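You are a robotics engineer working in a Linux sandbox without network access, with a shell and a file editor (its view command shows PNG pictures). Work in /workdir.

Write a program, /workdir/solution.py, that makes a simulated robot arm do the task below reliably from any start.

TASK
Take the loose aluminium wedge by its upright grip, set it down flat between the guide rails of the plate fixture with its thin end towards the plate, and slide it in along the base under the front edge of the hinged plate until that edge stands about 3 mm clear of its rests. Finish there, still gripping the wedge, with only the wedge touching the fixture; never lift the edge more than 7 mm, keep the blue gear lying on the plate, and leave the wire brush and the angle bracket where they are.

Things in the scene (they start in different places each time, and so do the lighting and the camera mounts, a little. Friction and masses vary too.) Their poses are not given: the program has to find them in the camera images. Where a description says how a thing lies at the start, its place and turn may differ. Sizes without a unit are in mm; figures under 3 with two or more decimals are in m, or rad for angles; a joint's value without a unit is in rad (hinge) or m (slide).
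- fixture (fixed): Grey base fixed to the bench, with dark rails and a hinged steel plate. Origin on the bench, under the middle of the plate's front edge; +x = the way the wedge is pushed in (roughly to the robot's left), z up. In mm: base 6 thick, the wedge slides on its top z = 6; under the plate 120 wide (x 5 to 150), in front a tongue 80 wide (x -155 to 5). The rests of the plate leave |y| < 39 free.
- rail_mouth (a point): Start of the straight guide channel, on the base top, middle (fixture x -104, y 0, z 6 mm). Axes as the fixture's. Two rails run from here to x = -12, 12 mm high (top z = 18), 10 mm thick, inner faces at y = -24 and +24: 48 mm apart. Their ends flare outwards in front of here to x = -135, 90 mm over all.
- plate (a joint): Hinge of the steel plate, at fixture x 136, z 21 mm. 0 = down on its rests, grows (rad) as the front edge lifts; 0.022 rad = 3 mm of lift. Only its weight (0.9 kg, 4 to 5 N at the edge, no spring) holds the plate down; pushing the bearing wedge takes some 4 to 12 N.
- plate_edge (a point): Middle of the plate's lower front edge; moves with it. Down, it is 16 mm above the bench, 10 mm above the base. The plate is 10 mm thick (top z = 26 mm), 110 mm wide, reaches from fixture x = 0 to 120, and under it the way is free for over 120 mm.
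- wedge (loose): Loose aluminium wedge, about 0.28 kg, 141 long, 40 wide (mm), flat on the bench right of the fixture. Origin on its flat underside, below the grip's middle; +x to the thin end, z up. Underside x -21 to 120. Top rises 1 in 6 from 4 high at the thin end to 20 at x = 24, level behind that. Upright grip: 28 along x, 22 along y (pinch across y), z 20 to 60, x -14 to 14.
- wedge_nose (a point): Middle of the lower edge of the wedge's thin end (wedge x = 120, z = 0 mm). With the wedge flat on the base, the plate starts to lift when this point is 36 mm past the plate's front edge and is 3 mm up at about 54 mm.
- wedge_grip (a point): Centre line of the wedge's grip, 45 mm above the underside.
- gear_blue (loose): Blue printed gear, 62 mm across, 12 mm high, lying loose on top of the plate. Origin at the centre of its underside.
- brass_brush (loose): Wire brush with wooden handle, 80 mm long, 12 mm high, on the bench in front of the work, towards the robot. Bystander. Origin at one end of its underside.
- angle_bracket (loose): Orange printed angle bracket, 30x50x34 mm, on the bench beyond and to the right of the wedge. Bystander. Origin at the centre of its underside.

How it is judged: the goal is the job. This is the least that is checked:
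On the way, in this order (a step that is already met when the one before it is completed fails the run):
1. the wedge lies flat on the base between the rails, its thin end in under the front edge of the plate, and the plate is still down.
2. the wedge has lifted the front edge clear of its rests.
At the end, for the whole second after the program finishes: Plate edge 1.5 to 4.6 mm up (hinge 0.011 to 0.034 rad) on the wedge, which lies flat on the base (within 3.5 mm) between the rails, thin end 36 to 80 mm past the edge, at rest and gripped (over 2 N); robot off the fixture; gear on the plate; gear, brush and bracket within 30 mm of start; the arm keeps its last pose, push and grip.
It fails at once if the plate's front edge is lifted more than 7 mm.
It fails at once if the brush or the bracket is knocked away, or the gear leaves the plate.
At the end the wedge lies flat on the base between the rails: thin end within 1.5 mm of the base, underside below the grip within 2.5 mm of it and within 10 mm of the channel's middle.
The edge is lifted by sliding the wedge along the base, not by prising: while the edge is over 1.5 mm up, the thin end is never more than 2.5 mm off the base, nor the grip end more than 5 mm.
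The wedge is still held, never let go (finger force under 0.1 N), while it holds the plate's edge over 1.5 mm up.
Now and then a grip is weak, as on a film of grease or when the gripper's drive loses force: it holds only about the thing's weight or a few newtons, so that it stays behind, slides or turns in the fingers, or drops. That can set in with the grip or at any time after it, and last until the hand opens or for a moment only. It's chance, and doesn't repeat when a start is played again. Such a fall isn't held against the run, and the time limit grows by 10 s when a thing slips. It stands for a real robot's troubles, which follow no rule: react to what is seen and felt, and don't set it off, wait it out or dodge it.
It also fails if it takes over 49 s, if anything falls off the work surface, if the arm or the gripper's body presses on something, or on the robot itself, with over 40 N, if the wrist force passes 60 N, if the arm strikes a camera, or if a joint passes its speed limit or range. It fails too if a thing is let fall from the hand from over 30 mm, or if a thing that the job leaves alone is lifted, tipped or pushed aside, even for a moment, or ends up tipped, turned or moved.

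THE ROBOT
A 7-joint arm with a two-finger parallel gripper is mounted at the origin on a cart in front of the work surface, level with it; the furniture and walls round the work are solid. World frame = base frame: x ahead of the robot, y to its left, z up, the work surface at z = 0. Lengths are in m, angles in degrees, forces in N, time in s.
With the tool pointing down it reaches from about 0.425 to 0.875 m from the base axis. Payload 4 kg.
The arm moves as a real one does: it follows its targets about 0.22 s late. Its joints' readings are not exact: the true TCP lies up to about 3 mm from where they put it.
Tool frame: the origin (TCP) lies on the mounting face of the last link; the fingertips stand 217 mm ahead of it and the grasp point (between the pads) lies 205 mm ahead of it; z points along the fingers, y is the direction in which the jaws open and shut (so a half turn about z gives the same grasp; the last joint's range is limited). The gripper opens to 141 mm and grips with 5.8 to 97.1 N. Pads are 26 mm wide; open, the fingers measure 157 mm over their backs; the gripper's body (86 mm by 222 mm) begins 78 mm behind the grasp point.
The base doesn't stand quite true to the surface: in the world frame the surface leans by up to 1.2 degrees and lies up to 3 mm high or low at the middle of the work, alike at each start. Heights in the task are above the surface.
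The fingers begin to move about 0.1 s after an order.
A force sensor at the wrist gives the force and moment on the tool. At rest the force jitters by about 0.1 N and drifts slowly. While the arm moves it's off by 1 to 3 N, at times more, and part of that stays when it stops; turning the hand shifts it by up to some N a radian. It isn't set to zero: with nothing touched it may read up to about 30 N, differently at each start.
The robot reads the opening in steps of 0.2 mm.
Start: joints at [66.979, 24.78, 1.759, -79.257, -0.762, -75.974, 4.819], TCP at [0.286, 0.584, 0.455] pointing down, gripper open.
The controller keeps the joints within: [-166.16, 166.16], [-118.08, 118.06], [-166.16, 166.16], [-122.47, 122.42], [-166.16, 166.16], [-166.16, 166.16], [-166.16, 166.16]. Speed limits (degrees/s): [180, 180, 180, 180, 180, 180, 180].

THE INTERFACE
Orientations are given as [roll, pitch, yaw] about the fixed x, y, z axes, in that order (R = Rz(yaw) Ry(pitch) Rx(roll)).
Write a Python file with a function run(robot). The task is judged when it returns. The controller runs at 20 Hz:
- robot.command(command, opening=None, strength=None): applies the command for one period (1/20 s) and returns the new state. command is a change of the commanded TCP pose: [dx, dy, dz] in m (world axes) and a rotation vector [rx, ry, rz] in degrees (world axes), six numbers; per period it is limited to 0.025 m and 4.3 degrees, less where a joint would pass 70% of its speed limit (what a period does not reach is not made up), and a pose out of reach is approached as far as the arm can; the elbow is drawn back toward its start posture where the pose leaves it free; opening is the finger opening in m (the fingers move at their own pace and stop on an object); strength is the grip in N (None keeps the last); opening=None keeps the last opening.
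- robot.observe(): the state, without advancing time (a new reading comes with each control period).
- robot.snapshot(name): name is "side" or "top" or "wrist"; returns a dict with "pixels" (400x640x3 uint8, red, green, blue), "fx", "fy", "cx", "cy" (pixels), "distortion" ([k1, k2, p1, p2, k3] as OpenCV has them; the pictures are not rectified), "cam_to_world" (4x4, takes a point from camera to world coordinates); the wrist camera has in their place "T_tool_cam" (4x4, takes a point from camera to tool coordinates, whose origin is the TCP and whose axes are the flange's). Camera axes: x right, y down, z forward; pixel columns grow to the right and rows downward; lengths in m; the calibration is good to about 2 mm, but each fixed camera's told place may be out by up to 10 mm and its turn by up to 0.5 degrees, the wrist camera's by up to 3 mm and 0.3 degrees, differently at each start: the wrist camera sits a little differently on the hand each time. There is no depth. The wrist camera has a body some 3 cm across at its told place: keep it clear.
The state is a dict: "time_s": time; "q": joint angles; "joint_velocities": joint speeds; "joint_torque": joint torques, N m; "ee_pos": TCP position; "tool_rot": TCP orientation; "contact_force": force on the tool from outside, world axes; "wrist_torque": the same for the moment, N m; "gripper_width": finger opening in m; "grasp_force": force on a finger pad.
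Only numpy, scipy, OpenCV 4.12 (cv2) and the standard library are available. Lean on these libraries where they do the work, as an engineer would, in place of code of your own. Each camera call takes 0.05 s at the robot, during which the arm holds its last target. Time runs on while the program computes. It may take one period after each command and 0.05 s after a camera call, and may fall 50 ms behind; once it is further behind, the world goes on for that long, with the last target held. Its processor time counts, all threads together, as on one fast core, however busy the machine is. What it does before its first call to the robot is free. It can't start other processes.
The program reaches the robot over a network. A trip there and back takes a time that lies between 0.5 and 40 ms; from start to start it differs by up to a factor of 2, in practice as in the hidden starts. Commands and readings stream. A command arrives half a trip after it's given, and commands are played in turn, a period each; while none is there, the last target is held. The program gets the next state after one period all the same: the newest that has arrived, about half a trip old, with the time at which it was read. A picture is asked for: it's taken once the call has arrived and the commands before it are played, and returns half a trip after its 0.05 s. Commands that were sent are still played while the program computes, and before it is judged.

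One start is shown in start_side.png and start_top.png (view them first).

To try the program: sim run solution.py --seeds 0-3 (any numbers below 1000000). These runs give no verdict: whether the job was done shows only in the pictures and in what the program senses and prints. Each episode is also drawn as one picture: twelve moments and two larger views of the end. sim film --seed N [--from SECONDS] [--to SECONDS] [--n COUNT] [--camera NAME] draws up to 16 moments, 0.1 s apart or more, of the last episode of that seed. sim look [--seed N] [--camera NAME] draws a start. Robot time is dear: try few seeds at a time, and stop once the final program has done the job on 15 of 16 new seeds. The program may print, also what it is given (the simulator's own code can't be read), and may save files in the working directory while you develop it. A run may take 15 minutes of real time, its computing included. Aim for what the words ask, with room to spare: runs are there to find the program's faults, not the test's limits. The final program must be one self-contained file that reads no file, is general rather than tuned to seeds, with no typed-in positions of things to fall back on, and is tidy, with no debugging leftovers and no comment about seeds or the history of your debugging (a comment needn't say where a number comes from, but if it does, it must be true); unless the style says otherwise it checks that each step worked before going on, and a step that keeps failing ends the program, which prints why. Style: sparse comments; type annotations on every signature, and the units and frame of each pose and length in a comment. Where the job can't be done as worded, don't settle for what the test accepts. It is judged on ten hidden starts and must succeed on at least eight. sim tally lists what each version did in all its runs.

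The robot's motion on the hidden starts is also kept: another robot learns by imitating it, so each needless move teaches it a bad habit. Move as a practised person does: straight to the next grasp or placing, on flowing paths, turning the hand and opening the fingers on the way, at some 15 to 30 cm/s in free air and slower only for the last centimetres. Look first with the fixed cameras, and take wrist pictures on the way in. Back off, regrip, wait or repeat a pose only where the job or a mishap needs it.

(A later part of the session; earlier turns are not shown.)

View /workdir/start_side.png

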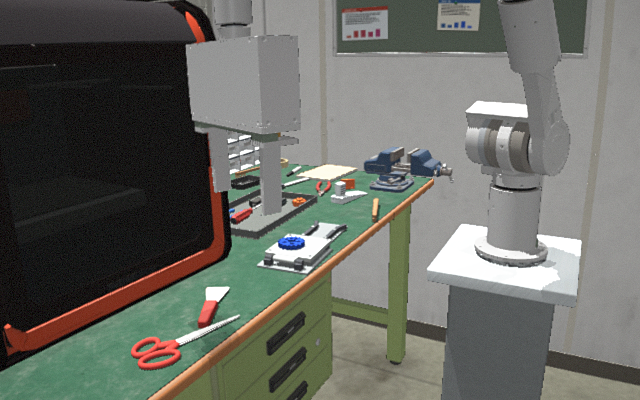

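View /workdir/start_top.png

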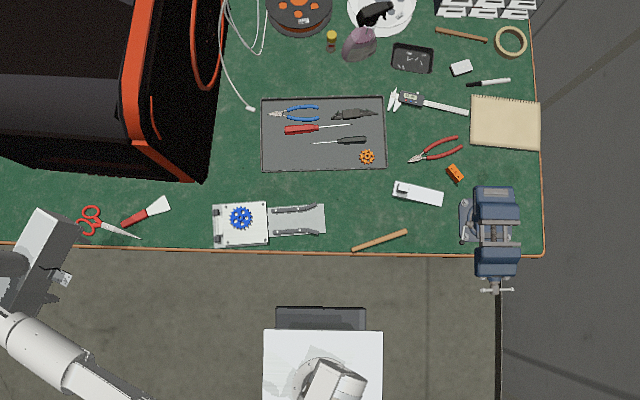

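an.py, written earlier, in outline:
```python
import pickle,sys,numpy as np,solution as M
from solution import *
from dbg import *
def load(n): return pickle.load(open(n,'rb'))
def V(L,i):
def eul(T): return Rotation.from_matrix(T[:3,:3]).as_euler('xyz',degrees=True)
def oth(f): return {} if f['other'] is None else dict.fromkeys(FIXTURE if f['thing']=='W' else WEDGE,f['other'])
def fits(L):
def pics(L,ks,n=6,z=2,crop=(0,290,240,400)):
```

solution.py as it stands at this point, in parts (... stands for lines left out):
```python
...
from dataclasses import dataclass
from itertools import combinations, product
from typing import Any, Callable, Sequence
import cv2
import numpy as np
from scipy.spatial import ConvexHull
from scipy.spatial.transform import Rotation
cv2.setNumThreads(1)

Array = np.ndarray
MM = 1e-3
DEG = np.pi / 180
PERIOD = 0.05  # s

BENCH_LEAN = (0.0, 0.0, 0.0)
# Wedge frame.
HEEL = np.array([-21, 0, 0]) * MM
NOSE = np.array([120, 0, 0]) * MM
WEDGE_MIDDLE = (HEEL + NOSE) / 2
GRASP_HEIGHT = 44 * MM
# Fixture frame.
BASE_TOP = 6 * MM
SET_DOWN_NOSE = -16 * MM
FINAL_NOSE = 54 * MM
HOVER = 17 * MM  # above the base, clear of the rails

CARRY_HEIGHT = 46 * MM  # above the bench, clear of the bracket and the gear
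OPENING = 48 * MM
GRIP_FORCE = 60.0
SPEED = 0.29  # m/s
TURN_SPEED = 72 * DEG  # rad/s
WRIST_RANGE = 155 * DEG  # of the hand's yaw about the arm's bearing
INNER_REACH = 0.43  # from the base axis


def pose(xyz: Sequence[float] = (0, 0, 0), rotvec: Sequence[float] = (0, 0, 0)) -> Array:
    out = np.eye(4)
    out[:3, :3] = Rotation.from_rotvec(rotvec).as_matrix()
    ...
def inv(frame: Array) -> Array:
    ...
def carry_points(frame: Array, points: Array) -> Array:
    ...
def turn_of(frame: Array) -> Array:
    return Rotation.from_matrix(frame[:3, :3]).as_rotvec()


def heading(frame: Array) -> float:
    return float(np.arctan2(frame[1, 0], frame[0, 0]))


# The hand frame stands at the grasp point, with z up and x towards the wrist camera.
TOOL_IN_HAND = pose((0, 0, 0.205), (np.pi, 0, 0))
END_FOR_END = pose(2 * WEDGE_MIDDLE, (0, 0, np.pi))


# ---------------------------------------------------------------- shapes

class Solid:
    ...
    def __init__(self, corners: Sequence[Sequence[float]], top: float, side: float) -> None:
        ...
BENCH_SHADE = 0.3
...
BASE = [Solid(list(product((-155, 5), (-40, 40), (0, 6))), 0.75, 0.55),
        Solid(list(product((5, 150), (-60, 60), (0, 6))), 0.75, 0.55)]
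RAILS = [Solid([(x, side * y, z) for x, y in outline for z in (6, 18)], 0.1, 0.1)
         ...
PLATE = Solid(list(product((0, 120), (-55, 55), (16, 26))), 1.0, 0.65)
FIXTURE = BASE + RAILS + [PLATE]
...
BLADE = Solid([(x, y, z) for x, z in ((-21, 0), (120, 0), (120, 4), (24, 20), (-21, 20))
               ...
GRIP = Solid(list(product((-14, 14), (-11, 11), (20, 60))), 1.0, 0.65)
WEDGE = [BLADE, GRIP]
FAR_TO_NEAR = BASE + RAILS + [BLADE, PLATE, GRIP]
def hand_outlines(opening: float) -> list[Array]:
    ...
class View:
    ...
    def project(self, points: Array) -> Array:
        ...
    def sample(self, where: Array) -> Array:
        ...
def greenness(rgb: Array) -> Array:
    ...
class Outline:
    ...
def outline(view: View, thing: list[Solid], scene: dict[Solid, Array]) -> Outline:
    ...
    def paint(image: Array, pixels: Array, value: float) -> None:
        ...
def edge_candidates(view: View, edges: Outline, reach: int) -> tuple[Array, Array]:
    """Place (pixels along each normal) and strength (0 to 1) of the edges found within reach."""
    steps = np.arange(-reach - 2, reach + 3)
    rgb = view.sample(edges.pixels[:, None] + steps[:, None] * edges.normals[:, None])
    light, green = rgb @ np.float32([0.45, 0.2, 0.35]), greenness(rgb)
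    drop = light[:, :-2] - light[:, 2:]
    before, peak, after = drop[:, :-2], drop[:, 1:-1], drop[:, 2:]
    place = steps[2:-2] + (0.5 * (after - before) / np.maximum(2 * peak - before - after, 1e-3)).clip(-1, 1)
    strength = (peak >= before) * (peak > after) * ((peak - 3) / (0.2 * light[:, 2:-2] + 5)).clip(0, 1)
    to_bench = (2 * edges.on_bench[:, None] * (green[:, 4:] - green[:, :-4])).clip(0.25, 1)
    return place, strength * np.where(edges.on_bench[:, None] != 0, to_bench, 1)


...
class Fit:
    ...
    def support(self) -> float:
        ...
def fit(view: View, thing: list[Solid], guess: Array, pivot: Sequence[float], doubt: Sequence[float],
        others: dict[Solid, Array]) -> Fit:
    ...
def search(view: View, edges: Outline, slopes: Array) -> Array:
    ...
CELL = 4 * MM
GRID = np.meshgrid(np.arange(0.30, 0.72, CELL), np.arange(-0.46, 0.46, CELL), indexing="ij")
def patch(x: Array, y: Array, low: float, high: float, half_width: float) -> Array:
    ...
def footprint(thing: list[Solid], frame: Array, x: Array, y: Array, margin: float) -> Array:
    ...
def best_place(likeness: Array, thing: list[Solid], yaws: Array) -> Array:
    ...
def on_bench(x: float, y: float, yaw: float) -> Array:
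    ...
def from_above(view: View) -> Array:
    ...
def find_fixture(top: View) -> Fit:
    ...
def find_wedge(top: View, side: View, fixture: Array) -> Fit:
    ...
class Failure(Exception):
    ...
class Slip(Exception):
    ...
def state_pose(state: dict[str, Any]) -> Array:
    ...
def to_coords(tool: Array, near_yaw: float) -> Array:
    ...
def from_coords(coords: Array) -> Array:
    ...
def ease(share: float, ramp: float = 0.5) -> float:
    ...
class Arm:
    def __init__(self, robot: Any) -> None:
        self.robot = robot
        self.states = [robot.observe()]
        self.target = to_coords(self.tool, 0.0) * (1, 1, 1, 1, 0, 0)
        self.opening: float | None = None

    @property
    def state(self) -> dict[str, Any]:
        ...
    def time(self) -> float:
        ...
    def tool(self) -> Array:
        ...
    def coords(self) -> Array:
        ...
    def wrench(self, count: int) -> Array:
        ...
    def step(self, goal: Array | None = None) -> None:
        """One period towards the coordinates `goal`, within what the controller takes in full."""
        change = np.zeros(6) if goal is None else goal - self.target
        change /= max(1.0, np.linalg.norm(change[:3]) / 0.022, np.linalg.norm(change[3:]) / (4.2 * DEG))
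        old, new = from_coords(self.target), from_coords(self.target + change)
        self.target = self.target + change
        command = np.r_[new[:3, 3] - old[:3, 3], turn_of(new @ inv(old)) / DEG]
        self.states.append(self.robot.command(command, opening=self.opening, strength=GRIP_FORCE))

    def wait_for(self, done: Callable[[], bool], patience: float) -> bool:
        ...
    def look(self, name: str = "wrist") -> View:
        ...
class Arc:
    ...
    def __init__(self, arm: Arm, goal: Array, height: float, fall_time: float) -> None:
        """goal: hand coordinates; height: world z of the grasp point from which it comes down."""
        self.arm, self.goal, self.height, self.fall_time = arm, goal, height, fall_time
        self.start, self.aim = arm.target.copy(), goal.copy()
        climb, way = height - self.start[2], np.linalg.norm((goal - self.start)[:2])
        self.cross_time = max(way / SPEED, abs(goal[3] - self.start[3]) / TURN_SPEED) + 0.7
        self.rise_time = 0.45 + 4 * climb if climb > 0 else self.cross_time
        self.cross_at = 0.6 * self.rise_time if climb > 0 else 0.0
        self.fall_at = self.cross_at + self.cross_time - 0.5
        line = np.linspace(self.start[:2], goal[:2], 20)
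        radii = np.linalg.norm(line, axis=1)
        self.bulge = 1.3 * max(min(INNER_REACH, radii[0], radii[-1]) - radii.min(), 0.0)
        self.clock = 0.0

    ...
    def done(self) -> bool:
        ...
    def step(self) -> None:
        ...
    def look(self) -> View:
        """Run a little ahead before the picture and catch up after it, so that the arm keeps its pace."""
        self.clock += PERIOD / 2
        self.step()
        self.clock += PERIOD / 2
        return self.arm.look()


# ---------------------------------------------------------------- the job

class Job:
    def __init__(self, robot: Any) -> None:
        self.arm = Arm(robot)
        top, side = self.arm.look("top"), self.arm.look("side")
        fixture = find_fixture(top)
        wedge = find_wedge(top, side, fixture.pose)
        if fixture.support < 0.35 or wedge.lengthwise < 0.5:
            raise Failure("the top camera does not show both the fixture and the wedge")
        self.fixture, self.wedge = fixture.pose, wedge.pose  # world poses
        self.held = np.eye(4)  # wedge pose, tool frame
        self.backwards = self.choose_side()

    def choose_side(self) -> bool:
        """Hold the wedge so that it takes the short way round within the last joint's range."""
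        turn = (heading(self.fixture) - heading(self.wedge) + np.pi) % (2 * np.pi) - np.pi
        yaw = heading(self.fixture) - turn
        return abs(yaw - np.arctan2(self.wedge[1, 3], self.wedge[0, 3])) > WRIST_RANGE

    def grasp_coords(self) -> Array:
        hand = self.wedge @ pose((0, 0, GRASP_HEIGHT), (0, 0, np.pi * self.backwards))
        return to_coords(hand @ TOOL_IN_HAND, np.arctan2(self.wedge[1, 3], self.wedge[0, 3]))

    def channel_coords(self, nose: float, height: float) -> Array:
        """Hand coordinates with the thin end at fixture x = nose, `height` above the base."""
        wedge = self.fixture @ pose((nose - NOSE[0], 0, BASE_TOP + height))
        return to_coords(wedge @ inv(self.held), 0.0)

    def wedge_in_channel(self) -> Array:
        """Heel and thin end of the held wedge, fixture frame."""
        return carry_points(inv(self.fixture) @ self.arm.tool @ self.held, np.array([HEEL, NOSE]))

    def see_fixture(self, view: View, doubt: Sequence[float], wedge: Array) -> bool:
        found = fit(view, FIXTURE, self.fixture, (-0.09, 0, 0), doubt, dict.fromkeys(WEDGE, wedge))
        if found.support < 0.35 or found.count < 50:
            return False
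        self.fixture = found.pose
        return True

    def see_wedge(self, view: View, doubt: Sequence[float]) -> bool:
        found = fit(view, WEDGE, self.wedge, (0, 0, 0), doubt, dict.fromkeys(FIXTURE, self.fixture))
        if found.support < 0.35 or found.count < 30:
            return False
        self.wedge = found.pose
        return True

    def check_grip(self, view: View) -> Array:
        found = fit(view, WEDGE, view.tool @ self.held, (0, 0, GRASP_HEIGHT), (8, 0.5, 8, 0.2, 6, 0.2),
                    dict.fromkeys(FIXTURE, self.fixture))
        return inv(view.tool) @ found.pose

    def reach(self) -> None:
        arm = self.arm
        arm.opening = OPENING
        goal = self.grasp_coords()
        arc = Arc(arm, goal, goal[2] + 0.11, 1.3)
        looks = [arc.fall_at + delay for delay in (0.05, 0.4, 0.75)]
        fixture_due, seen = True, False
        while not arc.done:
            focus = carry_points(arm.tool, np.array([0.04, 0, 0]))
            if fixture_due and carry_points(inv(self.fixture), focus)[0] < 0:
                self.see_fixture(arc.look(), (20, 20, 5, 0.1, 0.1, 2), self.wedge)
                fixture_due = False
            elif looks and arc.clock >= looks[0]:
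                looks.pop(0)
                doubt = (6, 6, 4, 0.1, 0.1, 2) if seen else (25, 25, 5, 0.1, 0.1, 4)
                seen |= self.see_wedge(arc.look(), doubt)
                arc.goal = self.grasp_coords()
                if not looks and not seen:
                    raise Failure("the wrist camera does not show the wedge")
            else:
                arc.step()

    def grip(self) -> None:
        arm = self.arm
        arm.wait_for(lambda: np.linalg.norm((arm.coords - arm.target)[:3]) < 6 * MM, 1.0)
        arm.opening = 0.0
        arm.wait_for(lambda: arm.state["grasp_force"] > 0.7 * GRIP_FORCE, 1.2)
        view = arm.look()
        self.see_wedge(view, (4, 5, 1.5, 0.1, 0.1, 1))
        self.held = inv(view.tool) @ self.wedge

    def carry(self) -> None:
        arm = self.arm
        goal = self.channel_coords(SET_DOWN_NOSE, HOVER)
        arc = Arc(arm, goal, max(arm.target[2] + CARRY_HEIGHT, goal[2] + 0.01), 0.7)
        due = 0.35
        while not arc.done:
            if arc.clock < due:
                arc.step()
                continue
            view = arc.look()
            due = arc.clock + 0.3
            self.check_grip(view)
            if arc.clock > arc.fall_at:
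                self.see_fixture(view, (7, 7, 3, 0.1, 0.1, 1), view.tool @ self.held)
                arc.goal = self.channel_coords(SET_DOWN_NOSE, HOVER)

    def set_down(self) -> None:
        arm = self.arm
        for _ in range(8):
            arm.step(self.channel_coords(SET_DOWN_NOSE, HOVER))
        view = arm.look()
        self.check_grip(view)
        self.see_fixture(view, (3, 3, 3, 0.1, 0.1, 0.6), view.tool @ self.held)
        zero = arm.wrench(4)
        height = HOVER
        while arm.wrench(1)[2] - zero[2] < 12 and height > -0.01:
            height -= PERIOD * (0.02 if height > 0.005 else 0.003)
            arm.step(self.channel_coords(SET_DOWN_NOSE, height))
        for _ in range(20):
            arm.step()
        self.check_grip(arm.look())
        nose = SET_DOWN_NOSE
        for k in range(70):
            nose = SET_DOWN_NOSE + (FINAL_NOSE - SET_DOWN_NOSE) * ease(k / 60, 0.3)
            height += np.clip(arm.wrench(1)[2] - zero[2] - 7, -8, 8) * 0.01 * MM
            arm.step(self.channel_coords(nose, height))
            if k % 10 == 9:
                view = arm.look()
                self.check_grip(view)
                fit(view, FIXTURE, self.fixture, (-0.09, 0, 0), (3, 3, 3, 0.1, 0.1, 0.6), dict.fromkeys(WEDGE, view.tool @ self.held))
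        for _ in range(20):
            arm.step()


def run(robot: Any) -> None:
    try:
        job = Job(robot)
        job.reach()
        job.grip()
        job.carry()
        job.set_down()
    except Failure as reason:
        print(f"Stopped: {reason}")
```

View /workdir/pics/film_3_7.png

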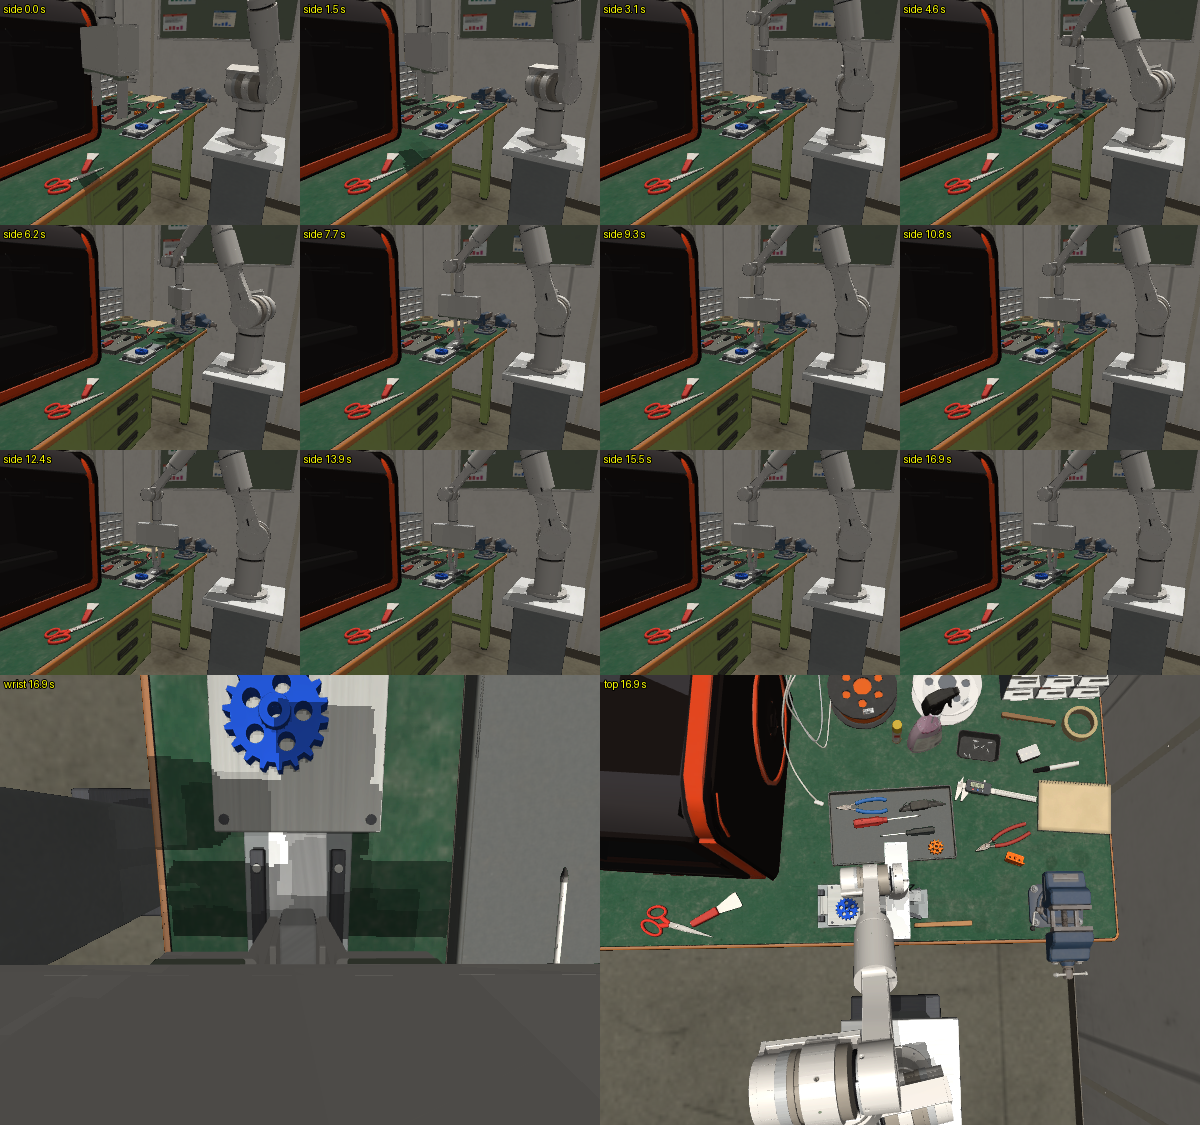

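```bash
cd /workdir; python3 -c "
from an import *
L=load('d/r_443_-286_3.pkl');pics(L,[9,12,13,15,17,19,24,28,30,32],n=5,z=4,crop=(30,280,272,368))
for k in (5,6,7,8,9,14,16,18,21,25,29):
  f=L['fits'][k];v=V(L,f['view']);th=WEDGE if f['thing']=='W' else FIXTURE
  for gam in (1,2.2):
    v.pixels=(255*(V(L,f['view']).pixels/255)**gam).astype('f4')
    e=outline(v,th,oth(f)|dict.fromkeys(th,f['pose']));pl,st=edge_candidates(v,e,3);lk=st*np.exp(-.5*pl**2);b=lk.argmax(1);r=np.arange(len(b));w=lk[r,b];p=pl[r,b]
    mv=[np.broadcast_to(a,(len(r),3)) for a in np.eye(3)]+[np.cross(a,e.points) for a in np.eye(3)]
    J=((v.project(carry_points(f['pose'],e.points+1e-4*np.array(mv)))-e.pixels)*e.normals).sum(-1).T/1e-4
    J=np.c_[J[:,[0,1,2]]*1e-3,J[:,5]*DEG,np.ones(len(r))];x=np.linalg.lstsq(J*w[:,None]**.5,p*w**.5,rcond=None)[0]
    print(k,f['thing'],gam,x,'z %.2f'%(f['pose'][2,3]*1e3+x[2]),'rms %.2f'%np.sqrt((w*(J@x-p)**2).sum()/w.sum()))
"
```

View /workdir/v.png

```text
5 F 1 [-0.19 -0.06  0.90 -0.01 -0.19] z 1.16 rms 0.37
5 F 2.2 [-0.20 -0.03  0.51 -0.03 -0.35] z 0.77 rms 0.37
6 W 1 [-0.14 -0.10 -0.46  0.01  0.13] z 1.85 rms 0.38
6 W 2.2 [-0.12 -0.05 -0.34 -0.01 -0.09] z 1.98 rms 0.39
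7 W 1 [-0.09 -0.00 -1.11 -0.00  0.17] z 0.73 rms 0.40
7 W 2.2 [-0.14  0.02 -1.10 -0.05 -0.06] z 0.74 rms 0.39
8 W 1 [-0.11  0.01 -1.24 -0.00  0.24] z -0.43 rms 0.42
8 W 2.2 [-0.19 -0.01 -0.78 -0.03 -0.05] z 0.04 rms 0.42
9 W 1 [-0.06 -0.03 -0.48  0.03  0.21] z 0.84 rms 0.33
9 W 2.2 [-0.10 -0.01 -0.44 -0.01 -0.05] z 0.89 rms 0.35
14 F 1 [-0.06 -0.02  0.20 -0.01 -0.11] z -0.48 rms 0.37
14 F 2.2 [ 0.01 -0.01 -0.12  0.01 -0.28] z -0.80 rms 0.38
16 F 1 [-0.20  0.01  0.27  0.00 -0.21] z 0.88 rms 0.41
16 F 2.2 [-0.08  0.02 -0.05  0.01 -0.38] z 0.56 rms 0.44
18 F 1 [-0.20 -0.02  0.25  0.00 -0.23] z 0.79 rms 0.44
18 F 2.2 [-0.10 -0.03  0.01  0.01 -0.39] z 0.55 rms 0.45
21 F 1 [-0.14 -0.00  0.20 -0.00 -0.16] z 0.87 rms 0.43
21 F 2.2 [-0.03  0.01 -0.08  0.01 -0.34] z 0.59 rms 0.44
25 F 1 [-0.07  0.00  0.12 -0.00 -0.10] z 0.91 rms 0.40
25 F 2.2 [ 0.04  0.02 -0.14  0.00 -0.27] z 0.65 rms 0.42
29 F 1 [-0.01 -0.00  0.03 -0.00 -0.01] z 1.18 rms 0.38
29 F 2.2 [ 0.02 -0.00 -0.17 -0.01 -0.20] z 0.98 rms 0.39
```

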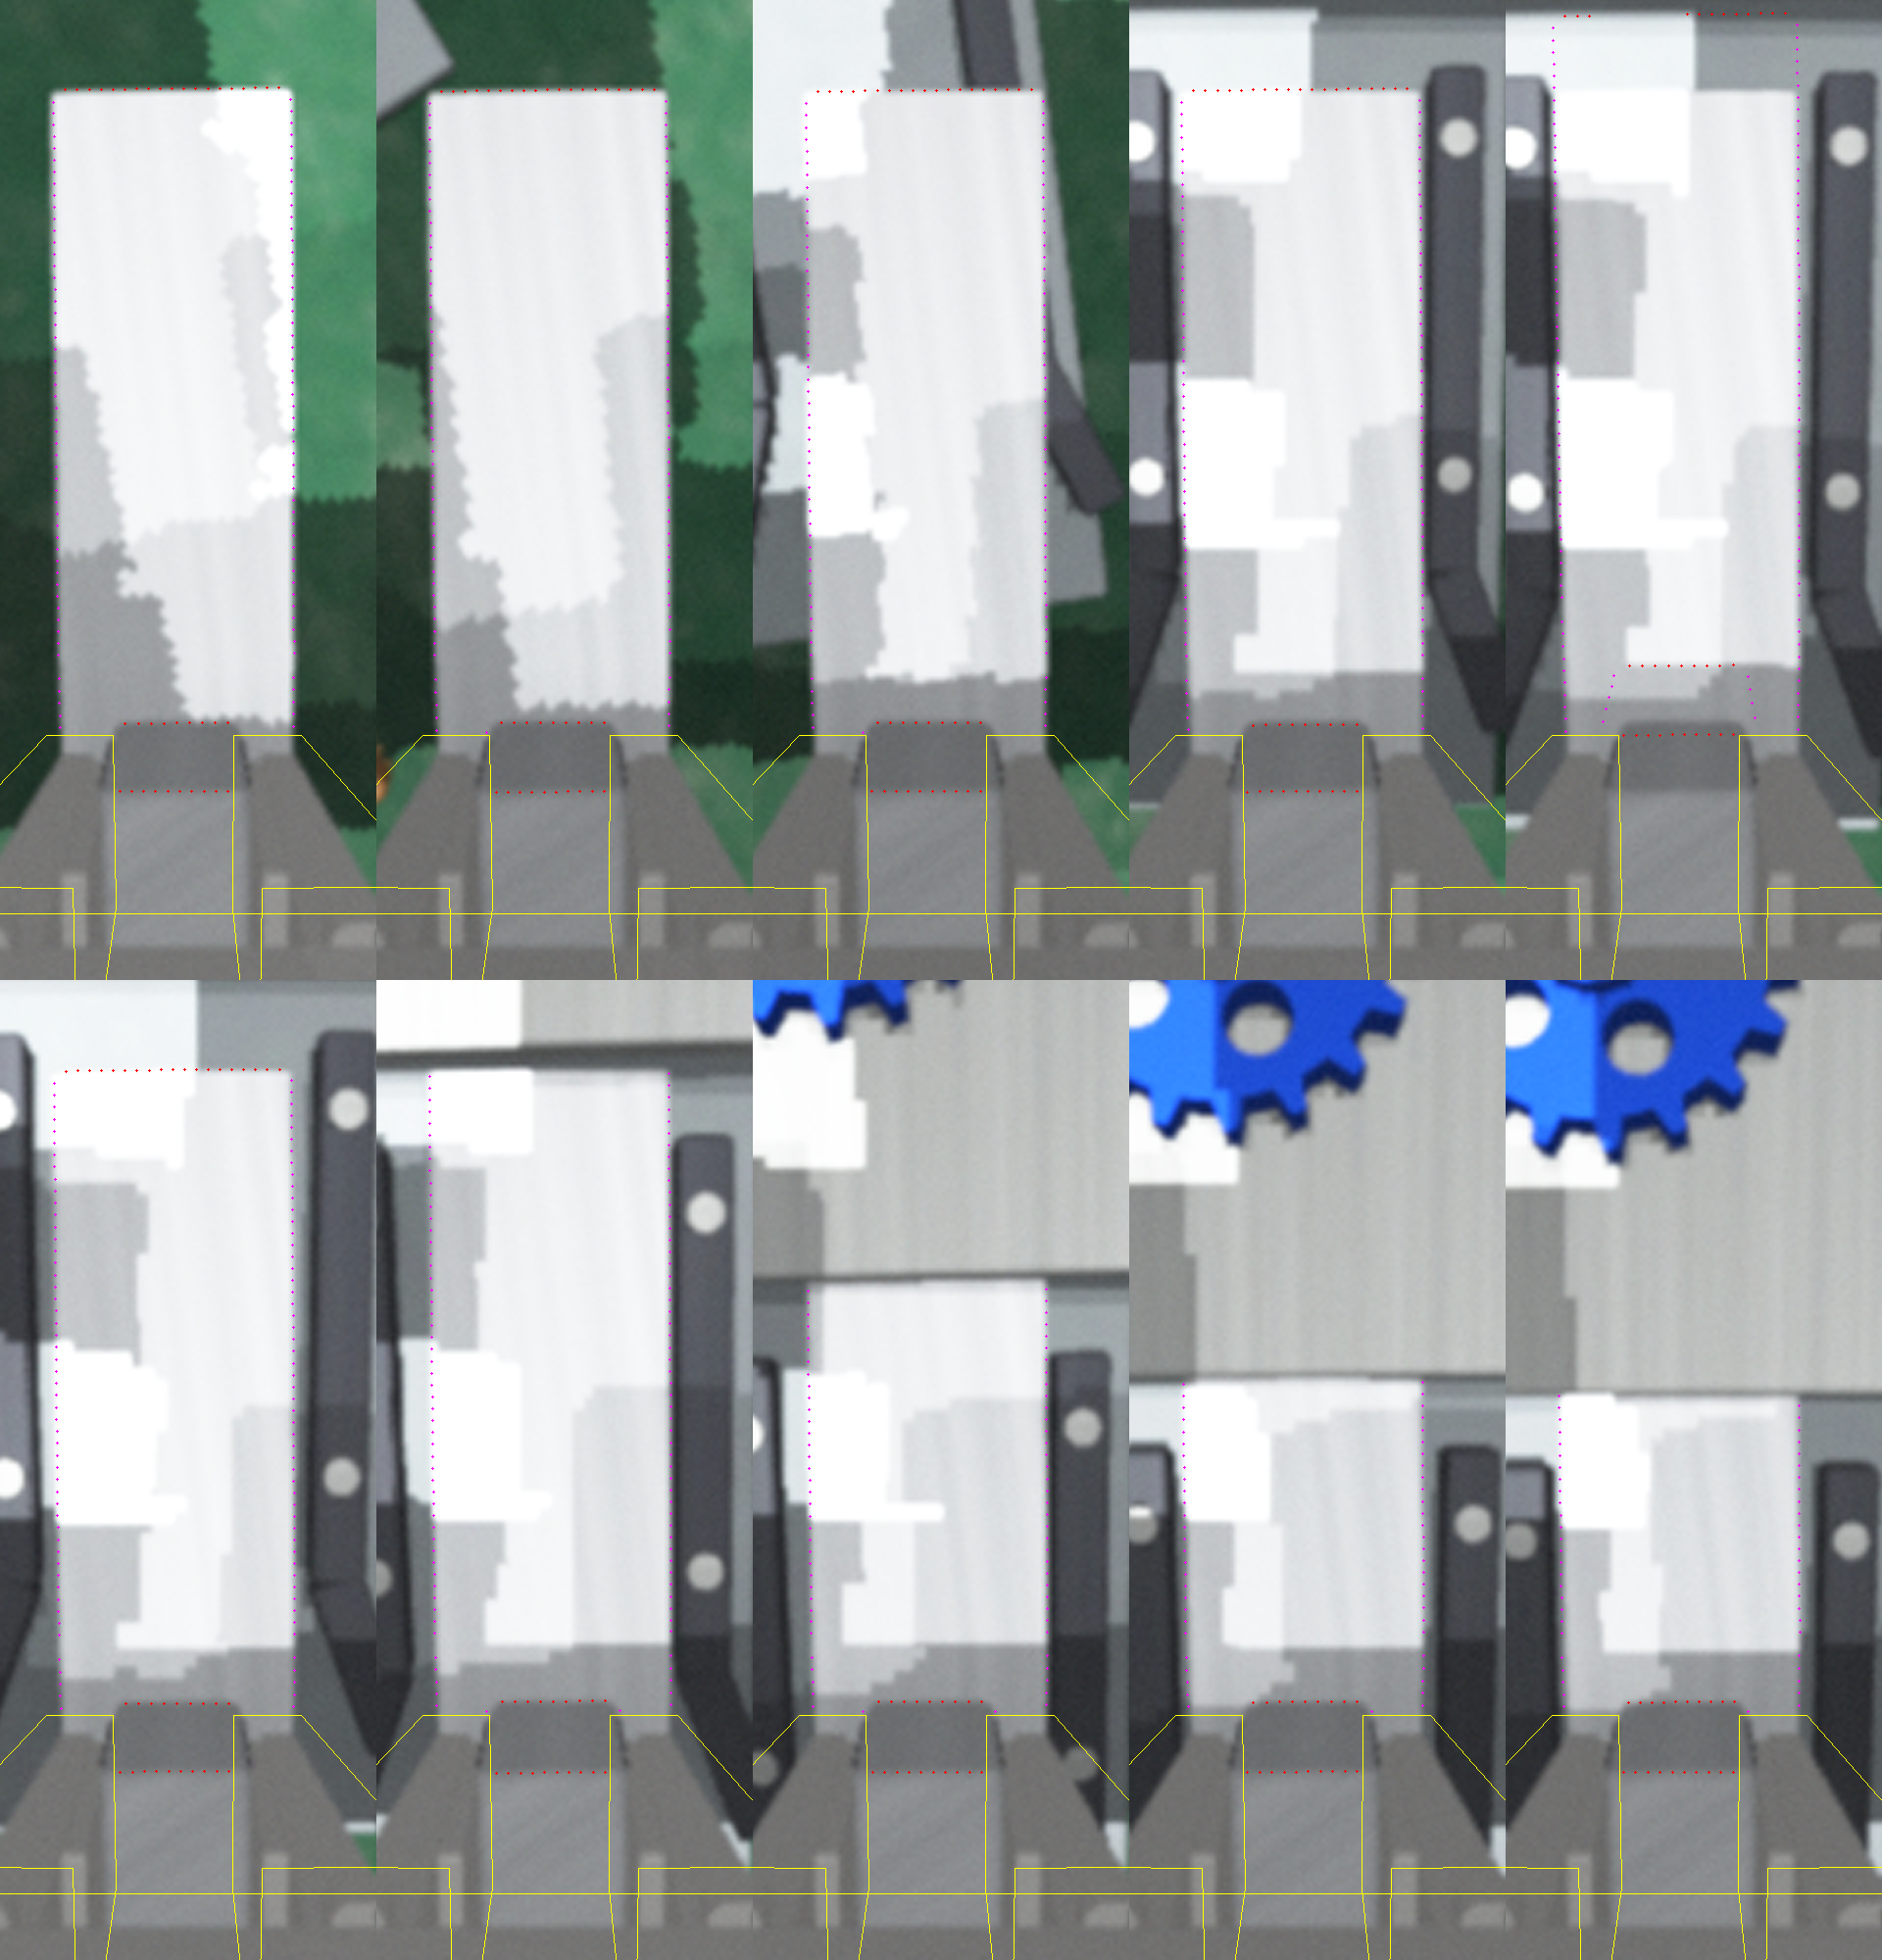

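```bash
cd /workdir; python3 -c "
from an import *
L=load('d/r_443_-286_3.pkl')
for k in (5,6,7,8,9,14,16,18,21,23,25,27,29,33):
  f=L['fits'][k];v=V(L,f['view']);th=WEDGE if f['thing']=='W' else FIXTURE
  r=fit(v,th,f['pose'],f['pivot'],(1,1,3,3,3,.5),oth(f));print(k,f['thing'],r.pose[:3,3]*1e3,'tilt',turn_of(r.pose@pose(rotvec=(0,0,-heading(r.pose))))/DEG,'tool',to_coords(v.tool,0)[4:]/DEG)
  if th is FIXTURE:
    for nm,part in (('tongue',BASE),('rails',RAILS),('plate',[PLATE])):
      r=fit(v,part,f['pose'],f['pivot'],(1,1,5,.1,.1,.1),oth(f)|dict.fromkeys(FIXTURE,f['pose']));print('    ',nm,(inv(f['pose'])@r.pose)[:3,3]*1e3,r.count,end='')
    print()
"
```

```text
5 F [459.76  70.16   0.02] tilt [ 0.18 -0.57 -0.00] tool [ 0.17 -0.39]
     tongue [ 0.03 -0.05  0.05] 158     rails [-0.29  0.06 -0.90] 158     plate [-0.10 -2.08  9.28] 181
6 W [ 439.95 -283.54    2.45] tilt [ 0.16 -0.26 -0.00] tool [-0.13 -0.28]
7 W [ 439.66 -283.99    1.39] tilt [ 0.30 -0.18  0.00] tool [-0.06 -0.12]
8 W [ 439.64 -284.31    0.62] tilt [ 0.04 -0.05 -0.00] tool [-0.01 -0.05]
9 W [ 440.10 -285.03    1.41] tilt [ 0.05 -0.02  0.00] tool [0.12 0.18]
14 F [459.65  72.92   0.87] tilt [ 1.27 -0.99 -0.01] tool [-0.01  0.04]
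     tongue [ 0.17 -0.13 -0.26] 100     rails [-0.47  0.08  0.23] 178     plate [ 0.00 -0.00  0.00] 0
16 F [460.12  73.48   1.90] tilt [ 1.31 -0.75 -0.01] tool [-0.07  0.02]
     tongue [-0.00  0.01 -0.93] 109     rails [-1.00 -0.01  0.08] 181     plate [-0.26 -0.12  1.26] 80
18 F [460.07  73.56   1.50] tilt [ 1.18 -0.98 -0.01] tool [-0.04  0.25]
     tongue [-0.00 -0.09 -0.83] 108     rails [-1.14  0.06 -0.19] 225     plate [-0.19 -0.12  1.05] 83
21 F [460.10  73.52   1.56] tilt [ 1.11 -0.94 -0.01] tool [-0.06  0.11]
     tongue [-0.00 -0.10 -0.92] 111     rails [-1.05  0.04  0.26] 277     plate [-0.07 -0.09  0.58] 85
23 F [460.04  73.57   1.54] tilt [ 0.93 -0.60 -0.00] tool [-0.23 -0.01]
     tongue [-0.00 -0.07 -1.09] 106     rails [-0.94  0.01  0.46] 222     plate [-0.01 -0.06  0.45] 89
25 F [460.12  73.55   1.00] tilt [ 0.34 -0.39 -0.00] tool [-0.43  0.06]
     tongue [-0.00 -0.06 -1.11] 102     rails [-0.33  0.02  0.56] 172     plate [-0.07 -0.07  0.47] 123
27 F [460.35  73.87   1.30] tilt [ 0.67 -0.05 -0.00] tool [-0.42  0.10]
     tongue [-0.00 -0.05 -1.28] 99     rails [-0.45  0.05  0.13] 130     plate [-0.04 -0.03  0.67] 140
29 F [460.49  73.58   1.24] tilt [ 0.87 -0.13 -0.00] tool [-0.35  0.09]
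     tongue [-0.00 -0.04 -1.16] 81     rails [-0.36  0.05  0.07] 103     plate [ 0.01 -0.02  0.41] 148
33 F [460.70  73.74   2.50] tilt [ 1.37 -0.61 -0.01] tool [0.02 0.20]
     tongue [-0.00 -0.10 -2.58] 62     rails [ 0.12  0.06 -2.02] 92     plate [-0.04 -0.03  1.03] 155
```

```bash
cd /workdir; python3 - <<'E'
s=open('solution.py').read()
s=s[:s.index('# ---------------------------------------------------------------- the job')]
s=s.replace("((peak - 3) / (0.2 * light[:, 2:-2] + 5))","((peak - 3) / (0.1 * light[:, 2:-2] + 3))")
s=s.replace("BENCH_LEAN = (0.0, 0.0, 0.0)","BENCH_LEAN = (0.5 * DEG, -0.5 * DEG, 0.0)")
s=s.replace("GRASP_HEIGHT = 44 * MM\n","GRASP_HEIGHT = 44 * MM\nMASS_CENTRE = np.array([27, 0, 15]) * MM\nWEDGE_WEIGHT = 2.8\n")
s=s.replace("HOVER = 17 * MM  # above the base, clear of the rails\n","LET_GO_NOSE = 41 * MM  # up to here the edge is less than 1 mm up\nRAIL_TOP = 18 * MM\nHOVER = 9 * MM  # above the base, where feeling for it begins\n")
s=s.replace("GRIP_FORCE = 60.0\n","GRIP_FORCE = 60.0\nLIGHT_GRIP = 8.0  # lets the wedge pivot between the pads\nEND_LOADS = np.array([3.0, 3.0])  # with which the heel and the thin end are kept on the base\n")
s=s.replace("        self.opening: float | None = None\n","        self.opening: float | None = None\n        self.strength = GRIP_FORCE\n").replace("strength=GRIP_FORCE))","strength=self.strength))")
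s+='''# ---------------------------------------------------------------- the job

class Job:
    def __init__(self, robot: Any) -> None:
        self.arm = Arm(robot)
        top, side = self.arm.look("top"), self.arm.look("side")
        fixture = find_fixture(top)
        wedge = find_wedge(top, side, fixture.pose)
        if fixture.support < 0.35 or wedge.lengthwise < 0.5:
            raise Failure("the top camera does not show both the fixture and the wedge")
        self.fixture, self.wedge = fixture.pose, wedge.pose  # world poses
        self.fixture_seen = False  # by the wrist camera
        self.backwards = self.choose_side()
        self.held = self.gripped = np.eye(4)  # wedge pose, tool frame: now, and when the fingers closed
        self.held_at = 0.0  # s, when that was last seen
        self.zero = np.zeros(6)  # wrench with the wedge hanging free
        self.heights = np.zeros(2)  # ordered for the heel and the thin end, above the base

    def choose_side(self) -> bool:
        """Face the heel if facing the thin end would take the last joint out of its range."""
        turn = (heading(self.fixture) - heading(self.wedge) + np.pi) % (2 * np.pi) - np.pi
        return abs(heading(self.fixture) - turn - bearing(self.wedge)) > WRIST_RANGE

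    def grasp_coords(self) -> Array:
        hand = self.wedge @ pose((0, 0, GRASP_HEIGHT), (0, 0, np.pi * self.backwards))
        return to_coords(hand @ TOOL_IN_HAND, bearing(self.wedge))

    def channel_coords(self, nose: float) -> Array:
        """Hand coordinates for the thin end at fixture x = nose and the ends at the ordered heights."""
        pitch = (self.heights[0] - self.heights[1]) / WEDGE_LENGTH
        wedge = self.fixture @ pose((nose, 0, BASE_TOP + self.heights[1]), (0, pitch, 0)) @ pose(-NOSE)
        return to_coords(wedge @ inv(self.held), 0.0)

    def ends(self) -> Array:
        """Heel and thin end of the held wedge, fixture frame."""
        return carry_points(inv(self.fixture) @ self.arm.tool @ self.held, np.array([HEEL, NOSE]))

    def end_loads(self) -> Array:
        """Upward forces on the heel and the thin end."""
        force, moment = (self.arm.wrench(1) - self.zero).reshape(2, 3)
        wedge = self.arm.tool @ self.held
        moment = moment + np.cross(self.arm.tool[:3, 3] - carry_points(wedge, HEEL), force)
        nose = -moment @ wedge[:3, 1] / WEDGE_LENGTH
        return np.array([force @ wedge[:3, 2] - nose, nose])

    def see_fixture(self, view: View, doubt: Sequence[float], wedge: Array) -> bool:
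        found = fit(view, FIXTURE, self.fixture, (-0.09, 0, 0), doubt, dict.fromkeys(WEDGE, wedge))
        if found.support < 0.35 or found.count < 50:
            return False
        self.fixture = found.pose
        return True

    def see_wedge(self, view: View, doubt: Sequence[float]) -> bool:
        found = fit(view, WEDGE, self.wedge, (0, 0, 0), doubt, dict.fromkeys(FIXTURE, self.fixture))
        if found.support < 0.35 or found.count < 30:
            return False
        self.wedge = found.pose
        return True

    def see_grip(self, view: View) -> None:
        """Follow the wedge in the fingers; a move must explain the picture clearly better than none."""
        guess, pivot = view.tool @ self.held, (0, 0, GRASP_HEIGHT)
        fixture = dict.fromkeys(FIXTURE, self.fixture)
        stayed = fit(view, WEDGE, guess, pivot, (0.2, 0.2, 0.2, 0.05, 0.1, 0.05), fixture)
        moved = fit(view, WEDGE, guess, pivot, (12, 0.3, 8, 0.1, 6, 0.1), fixture)

    def reach(self) -> None:
        arm = self.arm
        arm.opening = OPENING
        goal = self.grasp_coords()
        arc = Arc(arm, goal, goal[2] + 0.11, 1.3)
        looks = [arc.fall_at + delay for delay in (0.05, 0.4, 0.75)]
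        fixture_due, seen = True, False
        while not arc.done:
            focus = carry_points(arm.tool, np.array([0.04, 0, 0]))
            if fixture_due and carry_points(inv(self.fixture), focus)[0] < 0:
                self.fixture_seen = self.see_fixture(arc.look(), (20, 20, 5, 0.1, 0.1, 2), self.wedge)
                fixture_due = False
            elif looks and arc.clock >= looks[0]:
                looks.pop(0)
                doubt = (6, 6, 4, 0.1, 0.1, 2) if seen else (25, 25, 5, 0.1, 0.1, 4)
                seen |= self.see_wedge(arc.look(), doubt)
                arc.goal = self.grasp_coords()
                if not looks and not seen:
                    raise Failure("the wrist camera does not show the wedge")
            else:
                arc.step()

    def grip(self) -> None:
        arm = self.arm
        arm.wait_for(lambda: np.linalg.norm((arm.coords - arm.target)[:3]) < 6 * MM, 1.0)
        arm.opening = 0.0
        arm.wait_for(lambda: arm.state["grasp_force"] > 0.7 * GRIP_FORCE, 1.2)
        view = arm.look()
        self.see_wedge(view, (4, 5, 1.5, 0.1, 0.1, 1))
        self.held = self.gripped = inv(view.tool) @ self.wedge

    def carry(self) -> None:
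        arm = self.arm
        self.heights = np.full(2, HOVER)
        goal = self.channel_coords(SET_DOWN_NOSE)
        arc = Arc(arm, goal, max(arm.target[2] + CARRY_HEIGHT, goal[2] + 0.03), 1.1)
        due = 0.35
        while not arc.done:
            if arc.clock < due:
                arc.step()
                continue
            view = arc.look()
            due = arc.clock + 0.3
            self.see_grip(view)
            if arc.clock > arc.fall_at + 0.2:
                self.see_fixture(view, (7, 7, 3, 0.1, 0.1, 1), view.tool @ self.held)
                arc.goal = self.channel_coords(SET_DOWN_NOSE)

    def set_down(self) -> None:
        arm = self.arm
        for count in range(80):
            if count <= 4:
                self.zero = arm.wrench(4)
            elif self.end_loads().sum() > 2.5:
                break
            self.heights -= 8 * MM * PERIOD
            arm.step(self.channel_coords(SET_DOWN_NOSE))
        self.heights = self.ends()[:, 2] - BASE_TOP - 0.2 * MM
        for _ in range(30):
            self.press(SET_DOWN_NOSE)
        self.see_grip(arm.look())

    def press(self, nose: float) -> None:
        """One period of keeping both ends lightly on the base, with the thin end at fixture x = nose."""
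        excess = np.clip(self.end_loads() - END_LOADS, -5, 5)
        self.heights = self.heights + excess * (0.25, 0.5) * MM * PERIOD
        self.arm.step(self.channel_coords(nose))

    def push(self) -> None:
        arm = self.arm
        for k in range(1, 61):
            self.press(SET_DOWN_NOSE + (FINAL_NOSE - SET_DOWN_NOSE) * ease(k / 45, 0.35))
            if k % 8 == 0:
                view = arm.look()
                self.see_grip(view)
                fit(view, FIXTURE, self.fixture, (-0.09, 0, 0), (3, 3, 3, 0.1, 0.1, 0.6), dict.fromkeys(WEDGE, view.tool @ self.held))
        for _ in range(20):
            arm.step()


def run(robot: Any) -> None:
    try:
        job = Job(robot)
        job.reach()
        job.grip()
        job.carry()
        job.set_down()
        job.push()
    except Failure as reason:
        print(f"Stopped: {reason}")
'''
s=s.replace("WEDGE_MIDDLE = (HEEL + NOSE) / 2\n","WEDGE_MIDDLE = (HEEL + NOSE) / 2\nWEDGE_LENGTH = NOSE[0] - HEEL[0]\n")
s=s.replace("# The hand frame stands",'''def bearing(frame: Array) -> float:
    """Direction of a world pose from the arm's base."""
    return float(np.arctan2(frame[1, 3], frame[0, 3]))


# The hand frame stands''')
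s=s.replace("self.fall_at = self.cross_at + self.cross_time - 0.5","self.fall_at = self.cross_at + self.cross_time - 0.45")
open('solution.py','w').write(s)
E
cat solution.py tail.py > dev.py; sim run dev.py --seeds 1-2;  sim run dev.py --seeds 30;sim run dev.py --seeds 17
```

```text
seed 1: ran (16.67 s, 0.12 s of it while the program computed)
  peaks (forces smoothed over 0.04 s; joint_speed as a share of its limit): {'wrist_N': 9.81, 'joint_speed': 0.56}
  printed:
    [('reach', 0.12), ('grip', 4.77), ('carry', 5.17), ('set_down', 8.69), ('push', 10.95)] end 15.36 backwards True
    d/r_452_-285_4.pkl
seed 2: ran (16.62 s, 0.11 s of it while the program computed)
  peaks (forces smoothed over 0.04 s; joint_speed as a share of its limit): {'wrist_N': 9.53, 'joint_speed': 0.42}
  printed:
    [('reach', 0.12), ('grip', 3.96), ('carry', 4.37), ('set_down', 8.39), ('push', 10.9)] end 15.31 backwards True
    d/r_421_-97_5.pkl
seed 1 drawn, picture: /workdir/pics/film_5_1.png
seed 2 drawn, picture: /workdir/pics/film_5_2.png
2 run
seed 30: ran (16.01 s, 0.1 s of it while the program computed)
  peaks (forces smoothed over 0.04 s; joint_speed as a share of its limit): {'wrist_N': 9.93, 'joint_speed': 0.25}
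  printed:
    [('reach', 0.12), ('grip', 4.56), ('carry', 5.03), ('set_down', 7.65), ('push', 10.27)] end 14.70 backwards False
    d/r_384_-204_6.pkl
seed 30 drawn, picture: /workdir/pics/film_6_30.png
1 run
seed 17: ran (16.32 s, 0.1 s of it while the program computed)
  peaks (forces smoothed over 0.04 s; joint_speed as a share of its limit): {'wrist_N': 10.14, 'joint_speed': 0.54}
  printed:
    [('reach', 0.12), ('grip', 4.98), ('carry', 5.4), ('set_down', 8.09), ('push', 10.6)] end 15.01 backwards True
    d/r_521_-283_7.pkl
seed 17 drawn, picture: /workdir/pics/film_7_17.png
1 run
```

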